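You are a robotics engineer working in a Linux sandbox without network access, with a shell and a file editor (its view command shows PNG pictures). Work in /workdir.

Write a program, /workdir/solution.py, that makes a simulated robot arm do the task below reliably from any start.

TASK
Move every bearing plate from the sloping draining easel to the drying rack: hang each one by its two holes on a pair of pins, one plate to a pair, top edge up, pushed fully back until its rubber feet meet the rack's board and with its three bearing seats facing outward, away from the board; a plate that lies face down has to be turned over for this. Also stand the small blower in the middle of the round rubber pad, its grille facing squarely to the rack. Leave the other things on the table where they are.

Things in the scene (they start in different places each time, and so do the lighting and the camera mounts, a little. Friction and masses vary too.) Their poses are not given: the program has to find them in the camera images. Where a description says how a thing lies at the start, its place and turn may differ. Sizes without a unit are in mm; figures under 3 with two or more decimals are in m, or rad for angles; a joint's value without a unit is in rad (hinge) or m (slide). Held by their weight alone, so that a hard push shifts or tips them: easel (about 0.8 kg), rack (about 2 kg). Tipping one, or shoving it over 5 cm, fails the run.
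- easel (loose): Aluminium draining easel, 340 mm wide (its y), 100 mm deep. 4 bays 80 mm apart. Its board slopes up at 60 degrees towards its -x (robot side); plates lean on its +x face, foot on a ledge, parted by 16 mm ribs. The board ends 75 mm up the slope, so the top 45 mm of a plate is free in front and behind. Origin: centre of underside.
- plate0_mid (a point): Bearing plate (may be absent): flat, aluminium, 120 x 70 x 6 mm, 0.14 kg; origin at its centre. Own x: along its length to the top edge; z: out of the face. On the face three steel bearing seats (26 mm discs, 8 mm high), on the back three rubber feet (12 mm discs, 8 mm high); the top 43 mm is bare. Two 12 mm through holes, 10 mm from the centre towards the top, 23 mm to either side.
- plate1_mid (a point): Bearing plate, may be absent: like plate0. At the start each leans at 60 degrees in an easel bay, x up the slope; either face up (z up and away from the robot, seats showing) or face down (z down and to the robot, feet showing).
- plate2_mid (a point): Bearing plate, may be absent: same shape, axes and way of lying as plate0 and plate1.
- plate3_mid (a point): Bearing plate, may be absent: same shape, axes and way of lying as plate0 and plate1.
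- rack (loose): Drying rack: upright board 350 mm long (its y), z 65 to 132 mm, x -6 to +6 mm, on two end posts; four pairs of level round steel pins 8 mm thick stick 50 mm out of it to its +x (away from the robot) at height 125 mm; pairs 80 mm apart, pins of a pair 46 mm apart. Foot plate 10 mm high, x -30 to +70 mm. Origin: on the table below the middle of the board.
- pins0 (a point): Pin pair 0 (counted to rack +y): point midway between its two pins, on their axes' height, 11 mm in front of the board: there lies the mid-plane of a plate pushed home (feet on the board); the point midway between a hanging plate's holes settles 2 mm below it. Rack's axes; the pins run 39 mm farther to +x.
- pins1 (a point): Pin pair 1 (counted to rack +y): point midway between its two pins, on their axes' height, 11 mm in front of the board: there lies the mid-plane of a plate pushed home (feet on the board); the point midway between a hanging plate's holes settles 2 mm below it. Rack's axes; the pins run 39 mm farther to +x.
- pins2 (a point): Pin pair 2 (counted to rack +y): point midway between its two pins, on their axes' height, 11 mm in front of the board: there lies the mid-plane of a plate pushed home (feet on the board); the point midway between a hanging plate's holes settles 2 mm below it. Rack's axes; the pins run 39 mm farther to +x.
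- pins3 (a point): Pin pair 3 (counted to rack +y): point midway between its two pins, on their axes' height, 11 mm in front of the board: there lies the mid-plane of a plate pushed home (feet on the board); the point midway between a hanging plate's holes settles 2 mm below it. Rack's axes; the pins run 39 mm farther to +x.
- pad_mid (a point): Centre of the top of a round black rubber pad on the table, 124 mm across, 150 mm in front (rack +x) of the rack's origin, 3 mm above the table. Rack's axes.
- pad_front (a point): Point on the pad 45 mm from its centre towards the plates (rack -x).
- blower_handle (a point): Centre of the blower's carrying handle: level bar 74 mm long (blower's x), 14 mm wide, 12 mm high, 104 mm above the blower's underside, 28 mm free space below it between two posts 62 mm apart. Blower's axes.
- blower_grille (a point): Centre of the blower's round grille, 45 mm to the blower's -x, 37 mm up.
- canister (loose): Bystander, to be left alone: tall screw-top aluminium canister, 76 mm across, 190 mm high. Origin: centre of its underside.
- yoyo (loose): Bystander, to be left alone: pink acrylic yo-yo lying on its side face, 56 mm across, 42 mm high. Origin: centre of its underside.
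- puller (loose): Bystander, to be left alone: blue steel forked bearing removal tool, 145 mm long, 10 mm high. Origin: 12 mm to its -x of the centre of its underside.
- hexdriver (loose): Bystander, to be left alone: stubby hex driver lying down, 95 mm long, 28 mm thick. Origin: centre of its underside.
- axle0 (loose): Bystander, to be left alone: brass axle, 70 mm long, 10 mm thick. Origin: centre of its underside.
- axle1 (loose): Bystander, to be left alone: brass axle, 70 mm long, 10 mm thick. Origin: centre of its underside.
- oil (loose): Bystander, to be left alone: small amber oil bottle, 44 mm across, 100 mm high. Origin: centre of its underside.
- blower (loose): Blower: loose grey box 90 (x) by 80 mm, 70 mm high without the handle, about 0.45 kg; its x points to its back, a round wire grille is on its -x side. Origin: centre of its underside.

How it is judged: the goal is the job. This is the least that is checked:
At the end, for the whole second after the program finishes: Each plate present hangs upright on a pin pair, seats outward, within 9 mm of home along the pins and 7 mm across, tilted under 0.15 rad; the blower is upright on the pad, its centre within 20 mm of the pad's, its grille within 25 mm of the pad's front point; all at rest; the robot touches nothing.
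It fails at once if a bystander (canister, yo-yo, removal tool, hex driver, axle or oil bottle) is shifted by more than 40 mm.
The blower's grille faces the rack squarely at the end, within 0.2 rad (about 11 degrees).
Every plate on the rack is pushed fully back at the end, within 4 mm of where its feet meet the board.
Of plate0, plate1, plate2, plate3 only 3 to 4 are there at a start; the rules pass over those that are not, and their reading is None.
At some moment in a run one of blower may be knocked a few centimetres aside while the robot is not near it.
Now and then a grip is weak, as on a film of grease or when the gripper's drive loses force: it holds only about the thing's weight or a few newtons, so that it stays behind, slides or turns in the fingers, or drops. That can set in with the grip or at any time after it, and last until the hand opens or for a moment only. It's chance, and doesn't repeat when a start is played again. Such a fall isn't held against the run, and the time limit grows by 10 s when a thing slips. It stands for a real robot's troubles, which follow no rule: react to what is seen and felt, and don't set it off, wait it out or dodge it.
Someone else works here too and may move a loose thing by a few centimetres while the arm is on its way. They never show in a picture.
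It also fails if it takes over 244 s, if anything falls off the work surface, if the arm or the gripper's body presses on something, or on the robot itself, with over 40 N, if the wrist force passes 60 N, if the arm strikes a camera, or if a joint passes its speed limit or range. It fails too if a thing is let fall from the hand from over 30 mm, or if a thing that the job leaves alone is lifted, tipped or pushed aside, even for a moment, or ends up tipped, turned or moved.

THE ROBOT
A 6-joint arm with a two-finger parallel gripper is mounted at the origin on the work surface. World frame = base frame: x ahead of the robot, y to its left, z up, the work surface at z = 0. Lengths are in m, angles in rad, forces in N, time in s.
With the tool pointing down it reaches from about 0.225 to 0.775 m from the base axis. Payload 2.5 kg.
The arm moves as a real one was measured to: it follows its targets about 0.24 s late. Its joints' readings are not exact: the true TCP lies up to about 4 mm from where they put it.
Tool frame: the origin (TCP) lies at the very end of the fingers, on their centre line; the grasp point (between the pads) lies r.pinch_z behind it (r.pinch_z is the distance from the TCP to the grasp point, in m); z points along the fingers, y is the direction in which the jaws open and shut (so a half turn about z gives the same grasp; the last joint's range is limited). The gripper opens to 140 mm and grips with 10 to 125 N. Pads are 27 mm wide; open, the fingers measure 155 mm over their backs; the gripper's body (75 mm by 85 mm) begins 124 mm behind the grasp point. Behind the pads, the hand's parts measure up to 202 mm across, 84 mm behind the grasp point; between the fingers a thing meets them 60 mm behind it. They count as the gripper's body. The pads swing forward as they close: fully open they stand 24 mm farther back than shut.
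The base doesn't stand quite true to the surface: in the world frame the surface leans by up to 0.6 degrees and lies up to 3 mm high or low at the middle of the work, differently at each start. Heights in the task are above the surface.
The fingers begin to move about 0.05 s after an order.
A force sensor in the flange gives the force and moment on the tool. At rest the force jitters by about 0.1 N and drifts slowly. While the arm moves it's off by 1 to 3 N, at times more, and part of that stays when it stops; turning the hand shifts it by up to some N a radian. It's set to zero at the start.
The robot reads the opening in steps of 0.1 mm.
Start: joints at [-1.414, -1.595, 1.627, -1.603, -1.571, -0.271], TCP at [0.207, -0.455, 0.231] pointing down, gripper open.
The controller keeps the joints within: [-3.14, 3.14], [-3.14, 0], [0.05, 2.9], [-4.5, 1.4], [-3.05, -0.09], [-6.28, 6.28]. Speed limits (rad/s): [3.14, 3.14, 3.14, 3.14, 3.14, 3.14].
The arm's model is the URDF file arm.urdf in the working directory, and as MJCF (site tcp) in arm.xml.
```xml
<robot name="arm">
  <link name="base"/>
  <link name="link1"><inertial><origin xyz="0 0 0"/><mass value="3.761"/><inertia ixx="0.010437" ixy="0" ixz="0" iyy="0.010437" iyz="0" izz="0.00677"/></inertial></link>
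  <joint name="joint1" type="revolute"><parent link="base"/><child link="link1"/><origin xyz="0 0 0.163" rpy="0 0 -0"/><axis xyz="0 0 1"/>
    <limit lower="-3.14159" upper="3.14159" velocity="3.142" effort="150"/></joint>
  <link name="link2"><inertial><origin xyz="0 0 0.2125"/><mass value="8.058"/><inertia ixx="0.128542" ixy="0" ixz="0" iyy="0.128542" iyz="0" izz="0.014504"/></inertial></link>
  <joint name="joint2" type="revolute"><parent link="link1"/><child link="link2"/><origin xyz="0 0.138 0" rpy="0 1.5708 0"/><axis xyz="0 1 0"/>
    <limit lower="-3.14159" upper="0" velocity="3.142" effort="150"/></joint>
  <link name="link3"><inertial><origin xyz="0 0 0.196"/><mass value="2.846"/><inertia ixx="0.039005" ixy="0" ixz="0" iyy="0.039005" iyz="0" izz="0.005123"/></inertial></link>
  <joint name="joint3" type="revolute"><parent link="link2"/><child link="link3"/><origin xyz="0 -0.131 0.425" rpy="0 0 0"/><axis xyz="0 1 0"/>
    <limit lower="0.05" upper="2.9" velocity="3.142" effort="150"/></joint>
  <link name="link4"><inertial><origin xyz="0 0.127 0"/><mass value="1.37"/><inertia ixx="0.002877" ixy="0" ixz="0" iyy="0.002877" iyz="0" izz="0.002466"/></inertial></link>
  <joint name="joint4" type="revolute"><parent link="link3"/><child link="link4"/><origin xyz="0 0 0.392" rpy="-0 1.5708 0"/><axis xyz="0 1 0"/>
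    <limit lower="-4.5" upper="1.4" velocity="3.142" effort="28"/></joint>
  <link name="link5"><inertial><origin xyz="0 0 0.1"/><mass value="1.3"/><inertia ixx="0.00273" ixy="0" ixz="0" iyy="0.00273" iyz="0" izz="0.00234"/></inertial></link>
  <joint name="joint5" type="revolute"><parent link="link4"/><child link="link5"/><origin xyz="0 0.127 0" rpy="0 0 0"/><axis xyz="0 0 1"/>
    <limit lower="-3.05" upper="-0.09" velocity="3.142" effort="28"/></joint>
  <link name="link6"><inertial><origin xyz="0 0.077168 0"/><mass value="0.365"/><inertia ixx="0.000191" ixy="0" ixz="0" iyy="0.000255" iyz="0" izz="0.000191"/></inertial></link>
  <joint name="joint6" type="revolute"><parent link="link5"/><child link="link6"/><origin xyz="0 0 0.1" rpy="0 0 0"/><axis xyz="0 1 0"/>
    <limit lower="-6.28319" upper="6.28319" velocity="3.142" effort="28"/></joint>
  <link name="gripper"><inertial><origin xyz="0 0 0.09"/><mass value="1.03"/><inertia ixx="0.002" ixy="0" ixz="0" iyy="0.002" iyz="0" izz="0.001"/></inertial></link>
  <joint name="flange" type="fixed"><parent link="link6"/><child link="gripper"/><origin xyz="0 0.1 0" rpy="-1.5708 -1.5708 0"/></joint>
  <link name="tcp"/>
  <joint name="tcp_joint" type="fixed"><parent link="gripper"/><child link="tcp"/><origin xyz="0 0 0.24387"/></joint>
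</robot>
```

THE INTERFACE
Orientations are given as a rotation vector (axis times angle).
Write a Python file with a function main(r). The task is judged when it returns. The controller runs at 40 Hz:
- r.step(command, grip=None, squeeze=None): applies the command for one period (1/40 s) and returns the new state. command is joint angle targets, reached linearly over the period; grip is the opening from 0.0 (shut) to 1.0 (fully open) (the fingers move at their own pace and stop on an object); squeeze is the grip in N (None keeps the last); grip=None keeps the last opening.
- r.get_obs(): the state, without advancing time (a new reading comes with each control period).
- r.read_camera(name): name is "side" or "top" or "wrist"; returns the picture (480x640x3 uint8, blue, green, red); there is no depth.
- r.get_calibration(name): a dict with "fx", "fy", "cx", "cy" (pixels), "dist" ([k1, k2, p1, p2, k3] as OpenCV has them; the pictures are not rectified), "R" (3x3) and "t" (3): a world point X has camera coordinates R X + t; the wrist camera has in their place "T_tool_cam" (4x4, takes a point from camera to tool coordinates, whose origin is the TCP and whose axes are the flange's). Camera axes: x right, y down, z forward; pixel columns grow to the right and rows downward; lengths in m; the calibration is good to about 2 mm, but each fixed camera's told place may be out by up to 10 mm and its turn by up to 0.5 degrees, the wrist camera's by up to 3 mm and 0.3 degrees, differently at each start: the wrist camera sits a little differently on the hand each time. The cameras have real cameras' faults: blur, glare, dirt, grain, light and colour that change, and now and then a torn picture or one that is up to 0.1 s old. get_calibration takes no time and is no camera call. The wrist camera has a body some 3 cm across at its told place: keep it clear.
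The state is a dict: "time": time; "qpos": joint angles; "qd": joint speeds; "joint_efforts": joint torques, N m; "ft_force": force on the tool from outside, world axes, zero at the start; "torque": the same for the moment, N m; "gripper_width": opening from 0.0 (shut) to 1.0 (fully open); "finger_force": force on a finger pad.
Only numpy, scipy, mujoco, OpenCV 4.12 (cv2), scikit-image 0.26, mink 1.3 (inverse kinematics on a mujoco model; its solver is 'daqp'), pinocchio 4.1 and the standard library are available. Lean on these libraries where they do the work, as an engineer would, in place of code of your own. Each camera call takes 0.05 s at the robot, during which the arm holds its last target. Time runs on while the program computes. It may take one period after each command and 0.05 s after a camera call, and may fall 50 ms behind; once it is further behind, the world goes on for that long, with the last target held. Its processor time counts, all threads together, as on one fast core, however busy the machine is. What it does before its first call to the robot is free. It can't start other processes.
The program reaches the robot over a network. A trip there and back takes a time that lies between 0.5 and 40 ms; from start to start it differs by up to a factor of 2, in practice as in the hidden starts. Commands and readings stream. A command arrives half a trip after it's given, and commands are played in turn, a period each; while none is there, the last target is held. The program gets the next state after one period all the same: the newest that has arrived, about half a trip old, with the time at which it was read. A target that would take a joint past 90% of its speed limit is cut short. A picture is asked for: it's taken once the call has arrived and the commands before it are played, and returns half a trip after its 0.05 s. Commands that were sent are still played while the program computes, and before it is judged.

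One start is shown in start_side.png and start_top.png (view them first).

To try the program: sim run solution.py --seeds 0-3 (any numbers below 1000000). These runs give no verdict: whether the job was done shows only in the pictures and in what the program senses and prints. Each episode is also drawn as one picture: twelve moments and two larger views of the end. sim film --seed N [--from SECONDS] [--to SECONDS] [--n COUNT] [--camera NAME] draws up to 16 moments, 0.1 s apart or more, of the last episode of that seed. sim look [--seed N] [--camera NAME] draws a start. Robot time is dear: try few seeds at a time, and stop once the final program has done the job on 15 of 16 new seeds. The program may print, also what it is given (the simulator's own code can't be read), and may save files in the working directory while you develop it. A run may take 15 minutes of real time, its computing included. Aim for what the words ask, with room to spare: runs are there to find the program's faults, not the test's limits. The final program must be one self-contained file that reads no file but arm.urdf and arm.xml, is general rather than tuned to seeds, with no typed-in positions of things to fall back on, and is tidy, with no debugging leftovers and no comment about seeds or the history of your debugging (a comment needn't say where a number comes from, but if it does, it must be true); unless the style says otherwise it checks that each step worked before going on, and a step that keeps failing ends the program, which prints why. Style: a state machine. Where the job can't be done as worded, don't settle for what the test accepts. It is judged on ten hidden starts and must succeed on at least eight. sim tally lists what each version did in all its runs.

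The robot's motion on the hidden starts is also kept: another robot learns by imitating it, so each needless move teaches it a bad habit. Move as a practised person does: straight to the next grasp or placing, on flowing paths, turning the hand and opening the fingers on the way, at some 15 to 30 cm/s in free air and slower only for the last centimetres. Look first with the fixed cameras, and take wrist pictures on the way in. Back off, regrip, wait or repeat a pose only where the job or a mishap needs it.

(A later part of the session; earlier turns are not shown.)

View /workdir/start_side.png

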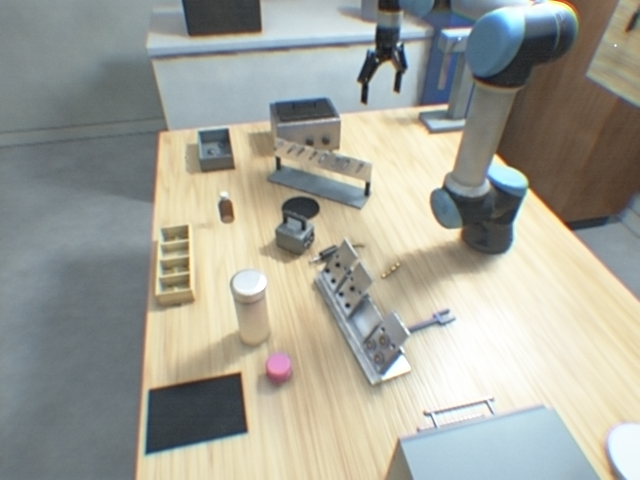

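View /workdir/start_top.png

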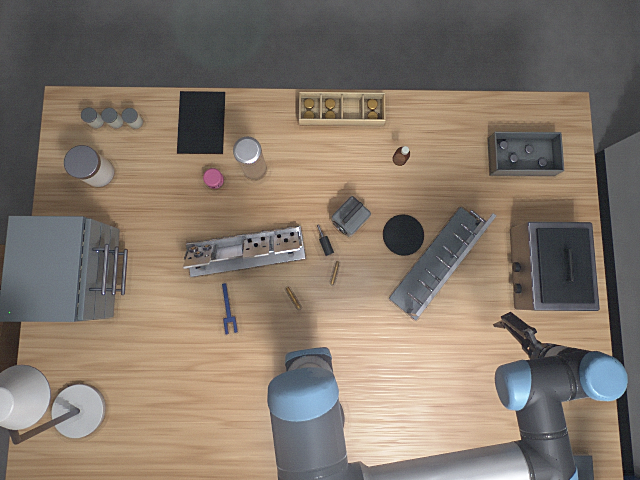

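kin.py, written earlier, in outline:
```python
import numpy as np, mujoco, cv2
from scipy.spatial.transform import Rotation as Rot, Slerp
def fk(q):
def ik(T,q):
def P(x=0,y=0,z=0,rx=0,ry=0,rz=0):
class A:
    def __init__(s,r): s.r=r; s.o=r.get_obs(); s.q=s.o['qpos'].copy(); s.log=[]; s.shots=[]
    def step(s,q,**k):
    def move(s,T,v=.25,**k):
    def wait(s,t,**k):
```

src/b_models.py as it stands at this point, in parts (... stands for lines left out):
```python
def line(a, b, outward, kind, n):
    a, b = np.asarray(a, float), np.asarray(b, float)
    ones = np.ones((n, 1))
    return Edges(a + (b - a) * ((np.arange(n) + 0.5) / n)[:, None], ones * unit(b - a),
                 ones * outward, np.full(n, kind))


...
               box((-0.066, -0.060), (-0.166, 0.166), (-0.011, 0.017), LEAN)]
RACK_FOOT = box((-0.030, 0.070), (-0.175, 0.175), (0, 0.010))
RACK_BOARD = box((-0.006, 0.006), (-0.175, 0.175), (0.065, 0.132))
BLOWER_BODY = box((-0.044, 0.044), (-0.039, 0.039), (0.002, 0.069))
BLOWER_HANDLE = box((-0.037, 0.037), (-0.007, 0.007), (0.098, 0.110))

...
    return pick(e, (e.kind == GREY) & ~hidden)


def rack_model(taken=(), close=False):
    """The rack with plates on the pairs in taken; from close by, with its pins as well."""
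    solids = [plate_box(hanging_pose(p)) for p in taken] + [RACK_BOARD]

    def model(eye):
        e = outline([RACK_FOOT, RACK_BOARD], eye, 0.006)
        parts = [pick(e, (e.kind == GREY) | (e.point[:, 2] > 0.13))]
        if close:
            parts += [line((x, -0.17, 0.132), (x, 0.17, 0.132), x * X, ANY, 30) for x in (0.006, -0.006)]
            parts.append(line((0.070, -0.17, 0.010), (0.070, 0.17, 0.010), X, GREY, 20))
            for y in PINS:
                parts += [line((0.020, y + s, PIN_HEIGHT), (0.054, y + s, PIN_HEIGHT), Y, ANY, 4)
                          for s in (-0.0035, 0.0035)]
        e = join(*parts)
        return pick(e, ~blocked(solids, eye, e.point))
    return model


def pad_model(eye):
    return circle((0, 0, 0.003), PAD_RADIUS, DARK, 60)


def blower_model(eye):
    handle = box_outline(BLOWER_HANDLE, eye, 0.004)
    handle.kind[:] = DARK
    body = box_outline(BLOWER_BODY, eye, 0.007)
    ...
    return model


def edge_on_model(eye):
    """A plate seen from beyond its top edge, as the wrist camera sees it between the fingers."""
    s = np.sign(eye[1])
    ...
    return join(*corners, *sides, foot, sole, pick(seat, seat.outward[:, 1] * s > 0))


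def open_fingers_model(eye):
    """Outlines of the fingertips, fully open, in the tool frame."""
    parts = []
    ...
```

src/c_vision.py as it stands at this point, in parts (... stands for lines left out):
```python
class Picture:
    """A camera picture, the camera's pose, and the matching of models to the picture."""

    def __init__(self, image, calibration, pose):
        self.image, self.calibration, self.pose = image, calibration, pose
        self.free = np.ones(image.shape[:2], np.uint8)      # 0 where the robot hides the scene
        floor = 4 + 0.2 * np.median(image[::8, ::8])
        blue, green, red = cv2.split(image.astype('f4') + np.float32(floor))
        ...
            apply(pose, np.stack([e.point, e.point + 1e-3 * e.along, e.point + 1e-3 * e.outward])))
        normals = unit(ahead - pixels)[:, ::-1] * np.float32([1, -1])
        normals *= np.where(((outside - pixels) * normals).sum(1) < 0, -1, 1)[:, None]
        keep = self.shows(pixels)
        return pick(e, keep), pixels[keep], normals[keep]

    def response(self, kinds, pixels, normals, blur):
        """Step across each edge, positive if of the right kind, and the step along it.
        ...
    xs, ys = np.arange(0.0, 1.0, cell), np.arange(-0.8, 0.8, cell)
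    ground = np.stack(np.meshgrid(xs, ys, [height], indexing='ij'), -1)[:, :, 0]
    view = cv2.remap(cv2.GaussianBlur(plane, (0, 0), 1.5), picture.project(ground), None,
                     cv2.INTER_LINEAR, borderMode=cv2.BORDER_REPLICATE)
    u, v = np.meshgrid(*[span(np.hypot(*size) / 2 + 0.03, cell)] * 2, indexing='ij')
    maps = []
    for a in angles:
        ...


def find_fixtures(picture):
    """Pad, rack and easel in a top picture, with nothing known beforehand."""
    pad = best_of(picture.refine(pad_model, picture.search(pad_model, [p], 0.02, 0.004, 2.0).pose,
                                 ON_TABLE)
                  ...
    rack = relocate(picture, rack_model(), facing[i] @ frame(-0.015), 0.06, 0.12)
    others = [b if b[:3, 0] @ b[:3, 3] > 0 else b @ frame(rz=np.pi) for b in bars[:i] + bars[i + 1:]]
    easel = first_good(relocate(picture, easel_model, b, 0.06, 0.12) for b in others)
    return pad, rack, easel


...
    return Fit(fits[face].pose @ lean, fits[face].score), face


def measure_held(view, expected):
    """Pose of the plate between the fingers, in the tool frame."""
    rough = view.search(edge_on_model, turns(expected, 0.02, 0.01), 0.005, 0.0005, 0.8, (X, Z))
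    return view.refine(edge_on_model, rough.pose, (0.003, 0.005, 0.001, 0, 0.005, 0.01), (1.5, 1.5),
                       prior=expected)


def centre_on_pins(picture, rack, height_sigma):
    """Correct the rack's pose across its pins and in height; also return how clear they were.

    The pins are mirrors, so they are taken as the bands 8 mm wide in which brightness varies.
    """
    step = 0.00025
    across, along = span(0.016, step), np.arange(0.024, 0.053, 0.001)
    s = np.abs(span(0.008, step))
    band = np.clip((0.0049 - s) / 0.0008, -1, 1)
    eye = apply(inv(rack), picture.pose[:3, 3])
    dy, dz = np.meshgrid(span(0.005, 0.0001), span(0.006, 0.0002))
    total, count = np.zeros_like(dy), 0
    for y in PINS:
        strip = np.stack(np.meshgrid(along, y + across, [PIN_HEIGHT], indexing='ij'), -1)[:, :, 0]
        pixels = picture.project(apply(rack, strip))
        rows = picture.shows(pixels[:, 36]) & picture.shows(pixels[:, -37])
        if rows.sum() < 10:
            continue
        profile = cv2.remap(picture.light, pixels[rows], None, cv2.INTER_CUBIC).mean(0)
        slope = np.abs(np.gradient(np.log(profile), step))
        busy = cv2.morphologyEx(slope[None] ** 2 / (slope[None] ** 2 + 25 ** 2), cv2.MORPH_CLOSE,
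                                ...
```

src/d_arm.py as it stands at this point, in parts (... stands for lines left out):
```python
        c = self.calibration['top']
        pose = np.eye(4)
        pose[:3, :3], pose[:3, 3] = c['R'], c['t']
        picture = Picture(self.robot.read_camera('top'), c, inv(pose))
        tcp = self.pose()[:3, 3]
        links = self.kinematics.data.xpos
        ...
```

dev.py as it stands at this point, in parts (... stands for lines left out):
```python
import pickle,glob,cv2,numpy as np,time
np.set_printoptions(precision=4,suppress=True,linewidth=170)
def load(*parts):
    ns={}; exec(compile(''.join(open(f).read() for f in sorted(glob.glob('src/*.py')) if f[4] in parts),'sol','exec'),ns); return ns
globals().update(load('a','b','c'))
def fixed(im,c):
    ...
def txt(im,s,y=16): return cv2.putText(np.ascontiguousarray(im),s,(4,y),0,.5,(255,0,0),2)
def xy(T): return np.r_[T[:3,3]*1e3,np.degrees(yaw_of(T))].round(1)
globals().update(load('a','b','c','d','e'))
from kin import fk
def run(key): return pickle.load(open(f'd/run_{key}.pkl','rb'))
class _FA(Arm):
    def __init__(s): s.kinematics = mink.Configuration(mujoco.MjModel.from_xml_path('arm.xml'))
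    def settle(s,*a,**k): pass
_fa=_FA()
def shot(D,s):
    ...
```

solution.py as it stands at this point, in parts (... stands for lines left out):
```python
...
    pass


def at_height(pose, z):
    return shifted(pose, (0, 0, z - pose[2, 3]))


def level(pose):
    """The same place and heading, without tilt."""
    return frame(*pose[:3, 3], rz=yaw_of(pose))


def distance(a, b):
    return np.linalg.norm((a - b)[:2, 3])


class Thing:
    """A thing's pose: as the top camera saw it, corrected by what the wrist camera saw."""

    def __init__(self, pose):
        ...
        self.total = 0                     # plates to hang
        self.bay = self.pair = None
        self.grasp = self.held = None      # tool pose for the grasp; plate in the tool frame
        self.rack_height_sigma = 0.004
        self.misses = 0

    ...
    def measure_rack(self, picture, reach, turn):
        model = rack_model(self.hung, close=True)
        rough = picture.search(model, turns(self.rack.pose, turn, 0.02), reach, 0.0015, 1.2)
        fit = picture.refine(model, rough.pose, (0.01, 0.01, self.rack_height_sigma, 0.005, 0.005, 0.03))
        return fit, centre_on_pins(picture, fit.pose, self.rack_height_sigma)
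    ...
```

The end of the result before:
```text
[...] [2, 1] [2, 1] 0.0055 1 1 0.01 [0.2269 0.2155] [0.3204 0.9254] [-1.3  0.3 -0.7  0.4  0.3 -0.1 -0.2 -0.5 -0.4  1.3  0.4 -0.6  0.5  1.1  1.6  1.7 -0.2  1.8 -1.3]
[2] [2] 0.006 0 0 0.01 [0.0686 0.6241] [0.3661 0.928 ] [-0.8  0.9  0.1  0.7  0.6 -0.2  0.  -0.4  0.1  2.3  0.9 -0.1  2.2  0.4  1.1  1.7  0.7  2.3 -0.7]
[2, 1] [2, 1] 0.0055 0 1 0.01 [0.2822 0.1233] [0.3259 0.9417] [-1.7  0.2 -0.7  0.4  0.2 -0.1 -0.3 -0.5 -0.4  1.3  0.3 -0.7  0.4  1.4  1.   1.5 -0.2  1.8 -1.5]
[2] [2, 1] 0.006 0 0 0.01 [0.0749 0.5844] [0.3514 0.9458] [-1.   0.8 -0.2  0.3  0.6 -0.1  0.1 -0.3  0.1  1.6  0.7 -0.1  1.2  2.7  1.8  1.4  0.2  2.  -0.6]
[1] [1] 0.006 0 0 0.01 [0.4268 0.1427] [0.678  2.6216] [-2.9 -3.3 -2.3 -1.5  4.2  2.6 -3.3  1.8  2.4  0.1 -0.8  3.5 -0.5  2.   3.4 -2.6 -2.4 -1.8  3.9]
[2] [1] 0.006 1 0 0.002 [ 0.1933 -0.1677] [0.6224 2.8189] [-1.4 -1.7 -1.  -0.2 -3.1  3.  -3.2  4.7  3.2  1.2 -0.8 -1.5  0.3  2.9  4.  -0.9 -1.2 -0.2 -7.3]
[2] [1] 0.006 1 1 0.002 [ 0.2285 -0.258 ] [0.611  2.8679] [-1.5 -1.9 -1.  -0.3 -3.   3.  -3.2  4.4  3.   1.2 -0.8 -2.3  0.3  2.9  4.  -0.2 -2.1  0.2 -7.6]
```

```bash
cd /workdir; cat > t.py <<'E'
from dev import *
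I=[];J=[];K=[]
for key in (640839,674651,375724,694700,193139):
    D=run(key); out=[]
    for s in D['shots']:
        if s['state'] in('survey','grasp_plate') and s['cam']=='top':
            pad,rack,e=find_fixtures(shot(D,s)); out.append((xy(rack.pose)[[0,1,3]],xy(pad.pose)[:2]))
    print(key,out[0],out[-1])
    s=[s for s in D['shots'] if s['state']=='look_at_blower'][-1]; p=shot(D,s)
    s2=[s for s in D['shots'] if s['state']=='place_blower'][-1]; B=s2['blower']
    print('  blower',p.score(blower_model,B),[round(p.search(grille_model,[B],.003,.001,b).score,2) for b in (.8,1.2,2)])
    I.append(draw(p,[(blower_model,B),(grille_model,B)],2,(210,70,410,290)))
    p=shot(D,s2); m=rack_model(s2['hung'],True)
    J.append(draw(p,[(m,s2['rack']),(pad_model,s2['pad'])],1,(0,0,640,300)))
    for s in D['shots']:
        if s['state']=='release' and s['cam']=='wrist' and s['pair'] in (0,2):
            p=shot(D,s); p.free[:]=1; T=s['rack']@hanging_pose(s['pair']); K.append(draw(p,[(edge_on_model,T)],3,(260,170,360,390)))
cv2.imwrite('m0.png',grid(I,5));cv2.imwrite('m1.png',grid(J,2));cv2.imwrite('m2.png',grid(K,5))
E
python t.py
```

View /workdir/m0.png

View /workdir/m1.png

View /workdir/m2.png

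```text
640839 (array([ 519. , -169.4,   52.9]), array([607.7, -49.5])) (array([ 517.7, -170.7,   52.3]), array([607.6, -51.3]))
  blower 0.6537536382675171 [0.37, 0.41, 0.49]
674651 (array([ 464.8, -359.8,   47.6]), array([ 566.7, -248.5])) (array([ 442.8, -372.1,   50.7]), array([ 538.5, -255.4]))
  blower 0.555686891078949 [0.18, 0.2, 0.26]
375724 (array([ 553.7, -196.8,   49.2]), array([651.5, -83.1])) (array([ 540.1, -177. ,   49.5]), array([637. , -62.5]))
  blower 0.6575957536697388 [0.29, 0.32, 0.35]
694700 (array([ 505.4, -230.5,   51.8]), array([ 597.6, -112.2])) (array([ 505.1, -231.4,   52.2]), array([ 596.7, -112.4]))
  blower 0.5613458156585693 [0.29, 0.3, 0.34]
193139 (array([ 510. , -268. ,   58.8]), array([ 587.8, -139.5])) (array([ 509.5, -269.1,   58.9]), array([ 586.8, -140.1]))
  blower 0.6306445002555847 [0.21, 0.19, 0.19]
```

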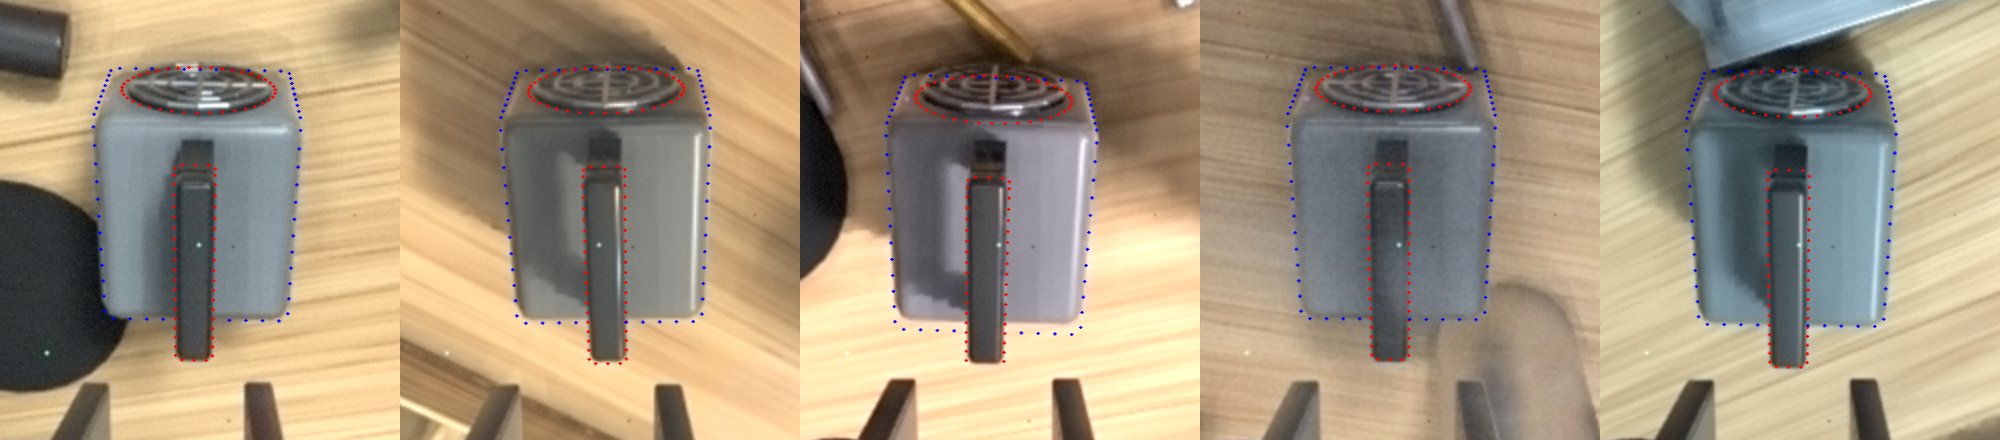

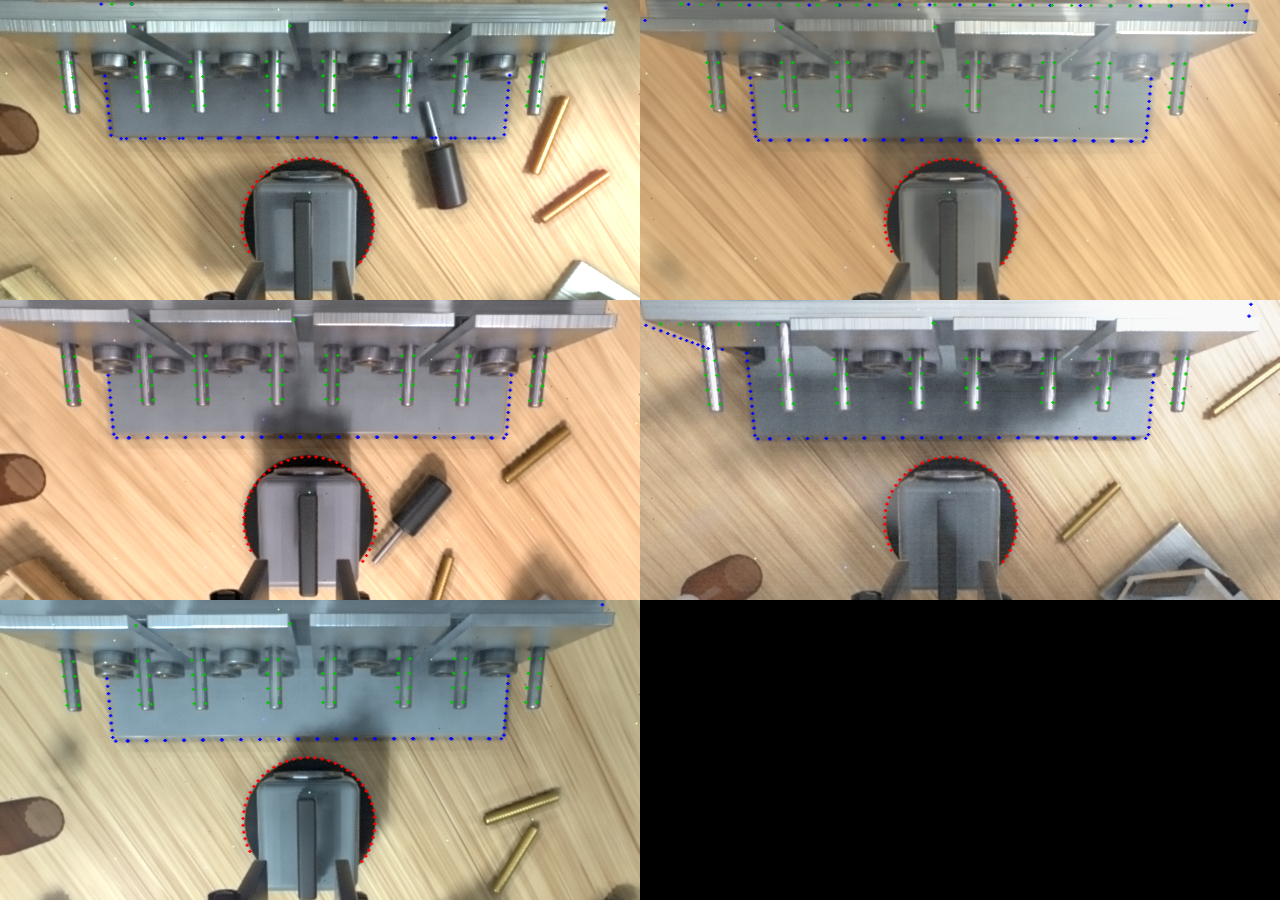

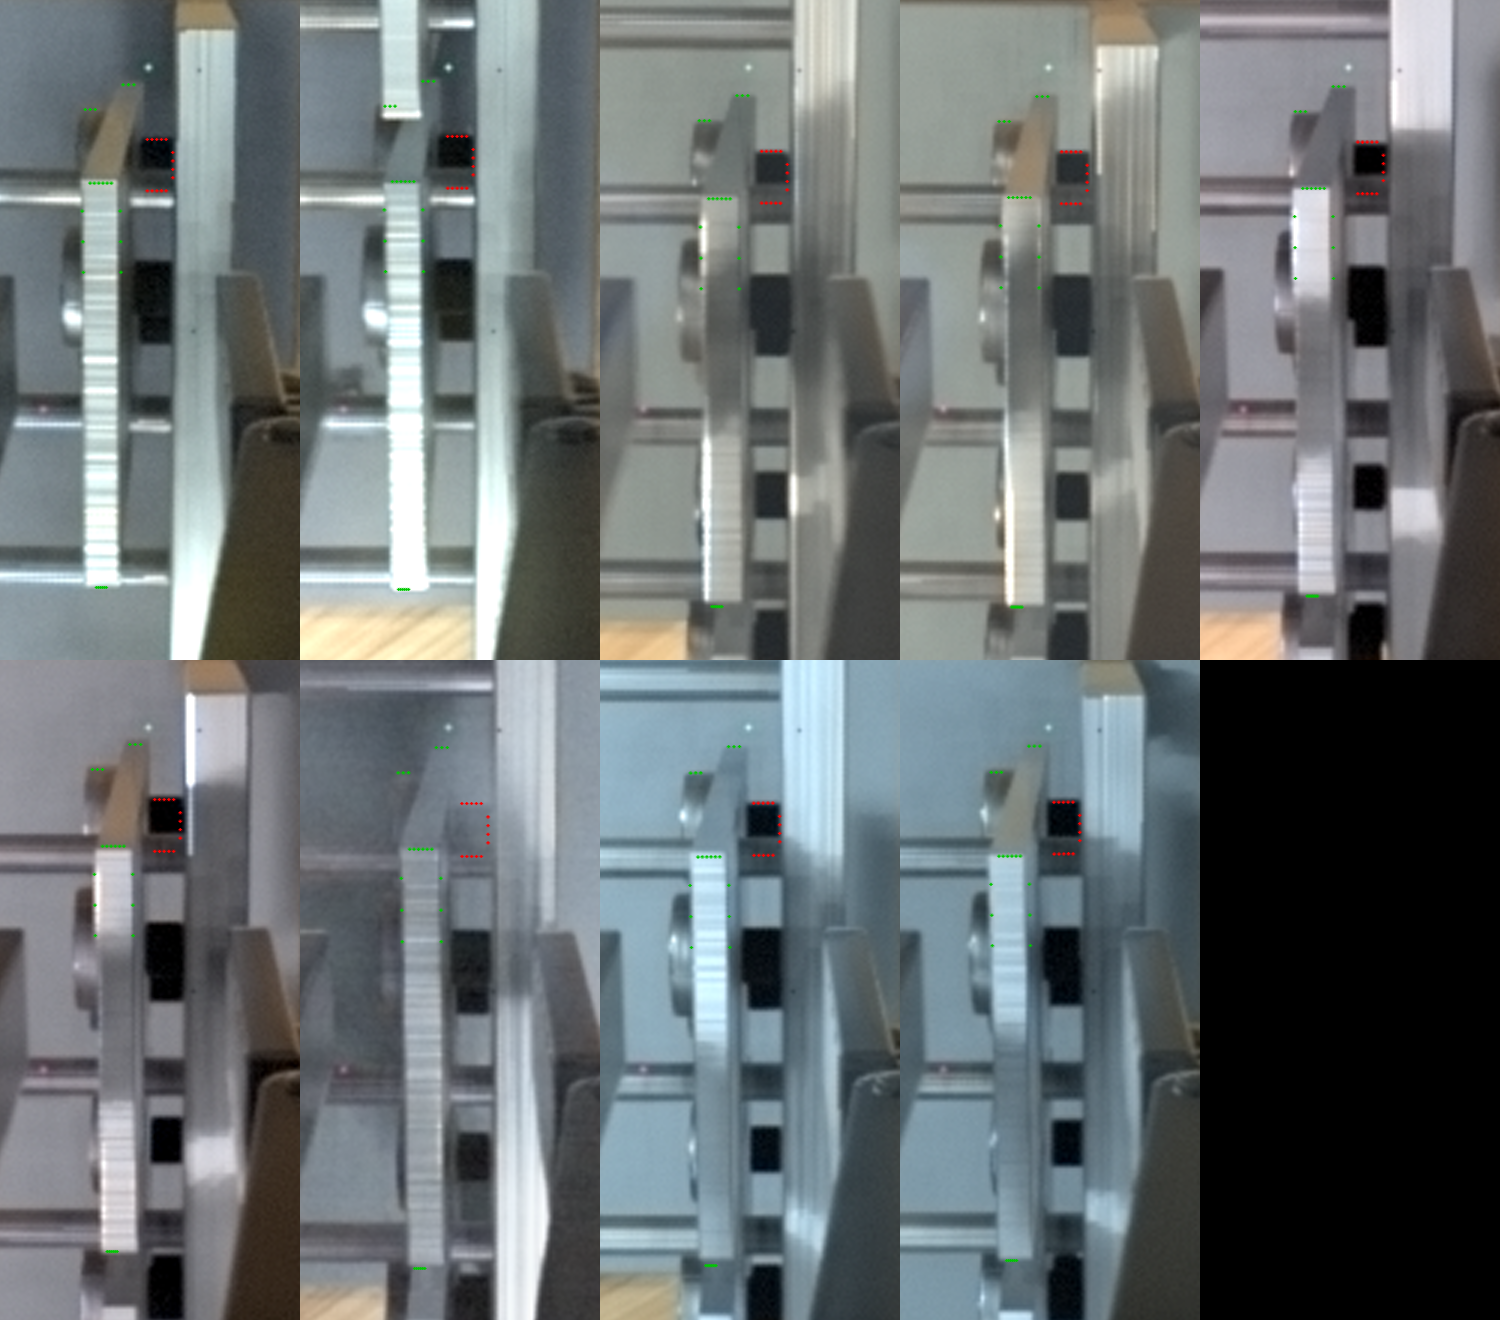

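```bash
cd /workdir; python - <<'E'
s=open('src/b_models.py').read()
a=s.index("def rack_model"); b=s.index("def pad_model")
s=s[:a]+'''def rack_model(taken=(), close=False):
    """The rack and its pad, with plates on the pairs in taken; from close by, with finer edges."""
    solids = [plate_box(hanging_pose(p)) for p in taken] + [RACK_BOARD]

    def model(eye):
        e = outline([RACK_FOOT, RACK_BOARD], eye, 0.006)
        parts = [pick(e, (e.kind == GREY) | (e.point[:, 2] > 0.13)),
                 circle((PAD_OFFSET, 0, 0.003), PAD_RADIUS, DARK, 24)]
        if close:
            parts += [line((x, -0.17, 0.132), (x, 0.17, 0.132), x * X, ANY, 30) for x in (0.006, -0.006)]
            parts.append(line((0.070, -0.17, 0.010), (0.070, 0.17, 0.010), X, GREY, 20))
        e = join(*parts)
        return pick(e, ~blocked(solids, eye, e.point))
    return model


def with_pins(model):
    """A rack model with the pins' flanks added: good for a search, too vague for a fit."""
    pins = [line((0.028, y + s, PIN_HEIGHT), (0.054, y + s, PIN_HEIGHT), Y, ANY, 3)
            for y in PINS for s in (-0.003, 0.003)]
    return lambda eye: join(model(eye), *pins)


'''+s[b:]
a=s.index("def edge_on_model"); b=s.index("def open_fingers_model")
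s=s[:a]+'''def held_model(eye):
    """A plate between the fingers, which the wrist camera sees from beyond its top edge."""
    s = np.sign(eye[1])
    x, y = STUDS[1][0], s * STUDS[1][1]
    near = [line((end, s * 0.035, -0.0018), (end, s * 0.035, 0.0018), s * Y, ANY, n)
            for end, n in ((0.060, 6), (-0.060, 3))]
    far = [line((0.060, -s * 0.03485, 0.0003), (0.060, -s * 0.03485, 0.0018), -s * Y, kind, 3)
           for kind in (ANY, GREY)]
    sides = [line((0.060, s * 0.018, z), (0.060, s * 0.033, z), np.sign(z) * Z, ANY, 3)
             for z in (0.003, -0.003)]
    foot = flanks((x, y, -0.0045), (x, y, -0.010), 0.0055, eye, DARK, 5)
    sole = line((x, y - 0.004, -0.011), (x, y + 0.004, -0.011), -Z, DARK, 4)
    seat = flanks((x, y, 0.0065), (x, y, 0.010), 0.013, eye, ANY, 3)
    return join(*near, *far, *sides, foot, sole, pick(seat, seat.outward[:, 1] * s > 0))


def top_edge_model(eye):
    """The narrow top face of a plate."""
    sides = [line((0.060, -0.033, z), (0.060, 0.033, z), z * Z, ANY, 12) for z in (0.003, -0.003)]
    ends = [line((0.060, y, -0.002), (0.060, y, 0.002), y * Y, ANY, 4) for y in (0.035, -0.035)]
    return join(*sides, *ends)


'''+s[b:]
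s=s.replace("BLOWER_BODY = box((-0.044, 0.044), (-0.039, 0.039), (0.002, 0.069))","BLOWER_BODY = box((-0.044, 0.044), (-0.0385, 0.0385), (0.003, 0.068))")
s=s.replace('''    return Edges(a + (b - a) * ((np.arange(n) + 0.5) / n)[:, None], ones * unit(b - a),
                 ones * outward, np.full(n, kind))''','''    return Edges(a + (b - a) * ((np.arange(n) + 0.5) / n)[:, None], ones * unit(b - a),
                 ones * unit(outward), np.full(n, kind))''')
open('src/b_models.py','w').write(s)

s=open('src/c_vision.py').read()
s=s.replace('''    def __init__(self, image, calibration, pose):
        self.image, self.calibration, self.pose = image, calibration, pose
''','''    def __init__(self, image, calibration, pose, least_share=0.15):
        self.calibration, self.pose = calibration, pose
        self.least_share = least_share                      # of a model that has to be in view
''')
s=s.replace('''        keep = self.shows(pixels)
''','''        keep = self.shows(pixels)
        keep &= keep.mean() >= self.least_share
''')
a=s.index("def measure_held"); b=s.index("def centre_on_pins")
s=s[:a]+'''def measure_held(view, expected):
    """Pose in the tool frame of the plate between the fingers, also if it has slid or turned."""
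    def fit(poses, reach, step, sigma):
        rough = view.search(held_model, poses, reach, step, 0.8, (X, Z)).pose
        return view.refine(held_model, rough, (0.005, 0.005, 0.001, 0, 0.005, 0.01), (2, 1.5, 1.5),
                           prior=expected if sigma else rough)
    near = fit(turns(expected, 0.01, 0.01), (0.004, 0.006), 0.0005, True)
    if near.score > 0.6:
        return near
    far = fit(turns(expected @ frame(-0.012), 0.36, 0.012), (0.034, 0.018), 0.0007, False)
    return far if far.score > near.score + 0.1 else near


def find_hanging(picture, rack, pair):
    """The plate on a pin pair, wherever it is along the pins."""
    middle = rack @ frame(0.016) @ hanging_pose(pair)
    rough = picture.search(top_edge_model, [middle], (0.019, 0.003), 0.0005, 0.8, rack[:3, :2].T)
    return picture.refine(top_edge_model, rough.pose, (0, 0.002, 0.002, 0.01, 0, 0), (1.5,))


'''+s[b:]
s=s.replace("cv2.INTER_CUBIC).mean(0)","cv2.INTER_LINEAR,\n                            borderMode=cv2.BORDER_REPLICATE).mean(0)")
s+='''
def measure_rack(picture, model, expected, height_sigma):
    """The rack's pose from a wrist picture, also if it was moved; score 0 if the pins are unclear."""
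    rough = picture.search(with_pins(model), turns(expected, 0.03, 0.03), 0.018, 0.002, 1.2)
    if rough.score < 0.5 or distance(rough.pose, expected) > 0.008:
        rough = picture.search(with_pins(model), turns(expected, 0.21, 0.03), 0.042, 0.003, 2.0)
    sigma = (0.01, 0.01, height_sigma, 0.005, 0.005, 0.05)
    fit = picture.refine(model, rough.pose, sigma)
    pins = centre_on_pins(picture, fit.pose, height_sigma)
    if distance(pins.pose, fit.pose) > 0.0015:
        fit = picture.refine(model, pins.pose, sigma, (2, 1.5))
        pins = centre_on_pins(picture, fit.pose, height_sigma)
    return Fit(pins.pose, fit.score if pins.score > 0.45 else 0.0)

'''
s=s.replace('''    """Pad, rack and easel in a top picture, with nothing known beforehand."""''','''    """Rack and easel in a top picture, with nothing known beforehand; the pad tells them apart."""''').replace("    return pad, rack, easel","    return rack, easel")
open('src/c_vision.py','w').write(s)
s=open('src/a_head.py').read()
s=s.replace('''def span(''','''def at_height(pose, z):
    return shifted(pose, (0, 0, z - pose[2, 3]))


def level(pose):
    """The same place and heading, without tilt."""
    return frame(*pose[:3, 3], rz=yaw_of(pose))


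def distance(a, b):
    """Between two poses, along the table."""
    return np.linalg.norm((a - b)[:2, 3])


def span(''')
open('src/a_head.py','w').write(s)
s=open('src/d_arm.py').read()
s=s.replace("Picture(self.robot.read_camera('top'), c, inv(pose))","Picture(self.robot.read_camera('top'), c, inv(pose), least_share=0.55)")
open('src/d_arm.py','w').write(s)
s=open('dev.py').read()
s=s.replace("def load(*parts):\n    ns={};","def load(*parts):\n    ns={};").replace("from kin import fk\n","from kin import fk\n_init=Picture.__init__\ndef _i(s,im,*a,**k): _init(s,im,*a,**k); s.image=im\nPicture.__init__=_i\n")
open('dev.py','w').write(s)
E
cat > t.py <<'E'
from dev import *
for key in (674651,375724,694700,193139,549604):
    D=run(key); print(key)
    tr=D['truth']
    for s in D['shots']:
        if s['cam']!='wrist': continue
        p=shot(D,s); t=time.process_time()
        if s['state']=='align':
            f=measure_rack(p,rack_model(s['hung'],True),s['rack'],s['rack_height_sigma']); t1=time.process_time()-t; h=measure_held(fa.hand_view(p),HELD@frame(-.002))
            out=f"  rack {f.score:.2f} {xy(f.pose)} {np.degrees(f.pose[2,:2]).round(2)} {t1:.3f} held {h.score:.2f} {xy(inv(HELD)@h.pose)} {time.process_time()-t-t1:.3f}"
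            T=[x for x in tr if 0<x[0]-s['obs']['time']<11]
            if T:
                _,rk,hd,pair,c=T[0]; tool=rk@frame(.06,BAYS[pair]+c[0],PIN_HEIGHT-HOLES+c[1])@UPRIGHT@inv(hd)
                out+=f" err {((apply(inv(f.pose)@tool@h.pose,HOLES*X)-(.06,BAYS[pair],PIN_HEIGHT))*1e3).round(1)}"
            print(out)
        if s['state']=='release':
            p.free[:]=1; f=find_hanging(p,s['rack'],s['pair']); print('     hang %.2f'%f.score,(apply(inv(s['rack']),f.pose[:3,3])*1e3).round(1))
        if s['state']=='place_blower':
            f=measure_rack(p,rack_model(s['hung'],True),s['rack'],.0012); print('  final %.2f'%f.score,xy(inv(s['rack'])@f.pose),[(round(g.score,2),round(apply(inv(f.pose),g.pose[:3,3])[0]*1e3,1)) for g in [find_hanging(p,f.pose,k) for k in range(4)]])
            b=p.refine(blower_model,p.search(blower_model,turns(f.pose@frame(.15,0,.003),.12,.06),.018,.003,2.0).pose,(.01,.01,.001,0,0,.1)); print('   blower %.2f'%b.score,xy(inv(f.pose)@b.pose))
E
OMP_NUM_THREADS=1 python t.py
```

```text
674651
  rack 0.84 [ 456.4 -360.7   -4.1   47.9] [ 0.35 -0.1 ] 0.197 held 0.84 [-1.8 -0.6  0.3 -0.3] 0.013
  rack 0.84 [ 436.  -370.3   -4.3   50. ] [-0.11 -0.04] 0.171 held 0.85 [-2.  -0.7  0.3 -0.3] 0.012 err [-3.7 -0.1  0.5]
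  rack 0.83 [ 434.4 -371.5   -4.8   50.9] [-0.16  0.5 ] 0.042 held 0.83 [-2.2 -0.8  0.3 -0.4] 0.012 err [ 0.1 -0.2 -0.2]
     hang 0.73 [ 14.6 119.7 113. ]
  rack 0.84 [ 435.3 -372.4   -4.    51.1] [-0.15 -0.05] 0.042 held 0.82 [-1.4 -0.4  0.1  0.2] 0.013 err [ 0.4 -0.6  0.9]
     hang 0.68 [ 15.9  39.4 113. ]
  rack 0.75 [ 435.6 -372.5   -4.3   51.1] [-0.13 -0.13] 0.044 held 0.77 [-0.4 -0.6  0.3 -0.4] 0.012 err [-0.  -0.5  0.7]
     hang 0.64 [ 16.5 -40.3 113. ]
  rack 0.78 [ 435.  -371.8   -3.9   51. ] [0.02 0.23] 0.040 held 0.80 [-0.4 -0.   0.1  0.2] 0.013 err [-0.  -0.8  0.9]
     hang 0.71 [  16.5 -120.4  113. ]
  final 0.73 [-1.   1.8 -0.4 -0.2] [(0.43, np.float64(17.0)), (0.63, np.float64(16.8)), (0.89, np.float64(17.9)), (0.73, np.float64(17.1))]
   blower 0.34 [148.6   0.8   2.9   2.9]
375724
  rack 0.85 [ 540.  -165.    -5.1   49.3] [ 0.67 -0.02] 0.238 held 0.83 [-4.  -1.1  0.2 -0.1] 0.013 err [ 1.  -0.1  0.4]
     hang 0.65 [ 17.1 120.  113. ]
  rack 0.85 [ 540.5 -165.8   -4.8   49.6] [ 0.33 -0.4 ] 0.047 held 0.90 [-5.4 -1.2  0.3 -0.1] 0.014 err [ 0.3  0.1 -0.5]
     hang 0.70 [ 17.4  39.8 113. ]
  rack 0.73 [ 539.8 -165.7   -4.7   49.7] [ 0.34 -0.16] 0.046 held 0.88 [-4.7 -0.8  0.8 -0.5] 0.013 err [-0.1  0.1  0. ]
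     hang 0.72 [ 16.7 -39.9 113. ]
  rack 0.79 [ 539.3 -164.8   -4.2   49.3] [0.48 0.18] 0.043 held 0.88 [-4.8 -0.7  0.7 -0.4] 0.013 err [-0.2  0.   0.4]
     hang 0.70 [  16.9 -119.7  113. ]
  final 0.83 [-2.2  0.2  0.  -0.1] [(0.76, np.float64(17.1)), (0.82, np.float64(17.5)), (0.92, np.float64(18.9)), (0.83, np.float64(19.3))]
   blower 0.64 [150.3   0.5   2.8  -1.1]
694700
  rack 0.74 [ 506.9 -224.4   -0.1   51.8] [0.45 0.11] 0.037 held 0.63 [-1.4 -0.5  0.1 -0.2] 0.010 err [ 1.8  0.6 -0.7]
     hang 0.82 [ 16.8 120.3 113. ]
  rack 0.72 [ 507.  -224.7    0.7   52. ] [-0.03 -0.07] 0.036 held 0.65 [-1.1 -0.3 -0.1  0.1] 0.010 err [ 0.7  0.  -0.8]
     hang 0.80 [ 16.9  39.4 113. ]
  rack 0.66 [ 506.6 -224.4    1.2   52.1] [-0.39  0.16] 0.038 held 0.53 [-0.3 -0.4 -0.2 -0.1] 0.608 err [-0.3  0.1 -0.8]
     hang 0.79 [ 17.  -39.9 113. ]
  final 0.71 [-0.9  0.6 -0.8 -0.1] [(0.42, np.float64(20.3)), (0.6, np.float64(18.7)), (0.63, np.float64(18.7)), (0.43, np.float64(19.3))]
   blower 0.39 [151.   -0.3   2.9  -0.9]
193139
  rack 0.86 [ 508.9 -265.    -2.5   58.6] [0.59 0.12] 0.037 held 0.90 [-3.1 -0.4  0.2  0.6] 0.010 err [ 1.  -0.2 -1.8]
     hang 0.72 [ 16.5 119.7 113. ]
  rack 0.88 [ 509.8 -265.2   -2.4   59. ] [ 0.37 -0.23] 0.037 held 0.88 [-1.2 -0.3  0.2 -0.7] 0.010 err [ 0.2 -0.3  1.1]
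     hang 0.66 [ 16.6  39.  113. ]
  rack 0.78 [ 509.6 -265.    -2.5   59. ] [ 0.27 -0.15] 0.037 held 0.84 [-2.6 -0.7  0.3  0.2] 0.010 err [-0.2 -0.2 -1.7]
     hang 0.63 [ 17.2 -40.9 113. ]
  rack 0.82 [ 509.7 -264.6   -2.7   58.9] [ 0.4  -0.05] 0.032 held 0.80 [-2.5 -0.   0.2 -1. ] 0.010 err [-0.3 -0.6  0.5]
     hang 0.62 [  17.2 -120.2  113. ]
  final 0.83 [-1.5  1.5  0.6 -0. ] [(0.81, np.float64(16.4)), (0.92, np.float64(16.5)), (0.72, np.float64(16.6)), (0.43, np.float64(16.8))]
   blower 0.58 [149.5   0.5   2.7  -0.4]
549604
  rack 0.76 [ 441.7 -360.9    2.    49.6] [0.33 0.19] 0.167 held 0.78 [-2.  -0.9  0.1 -0.2] 0.010
```

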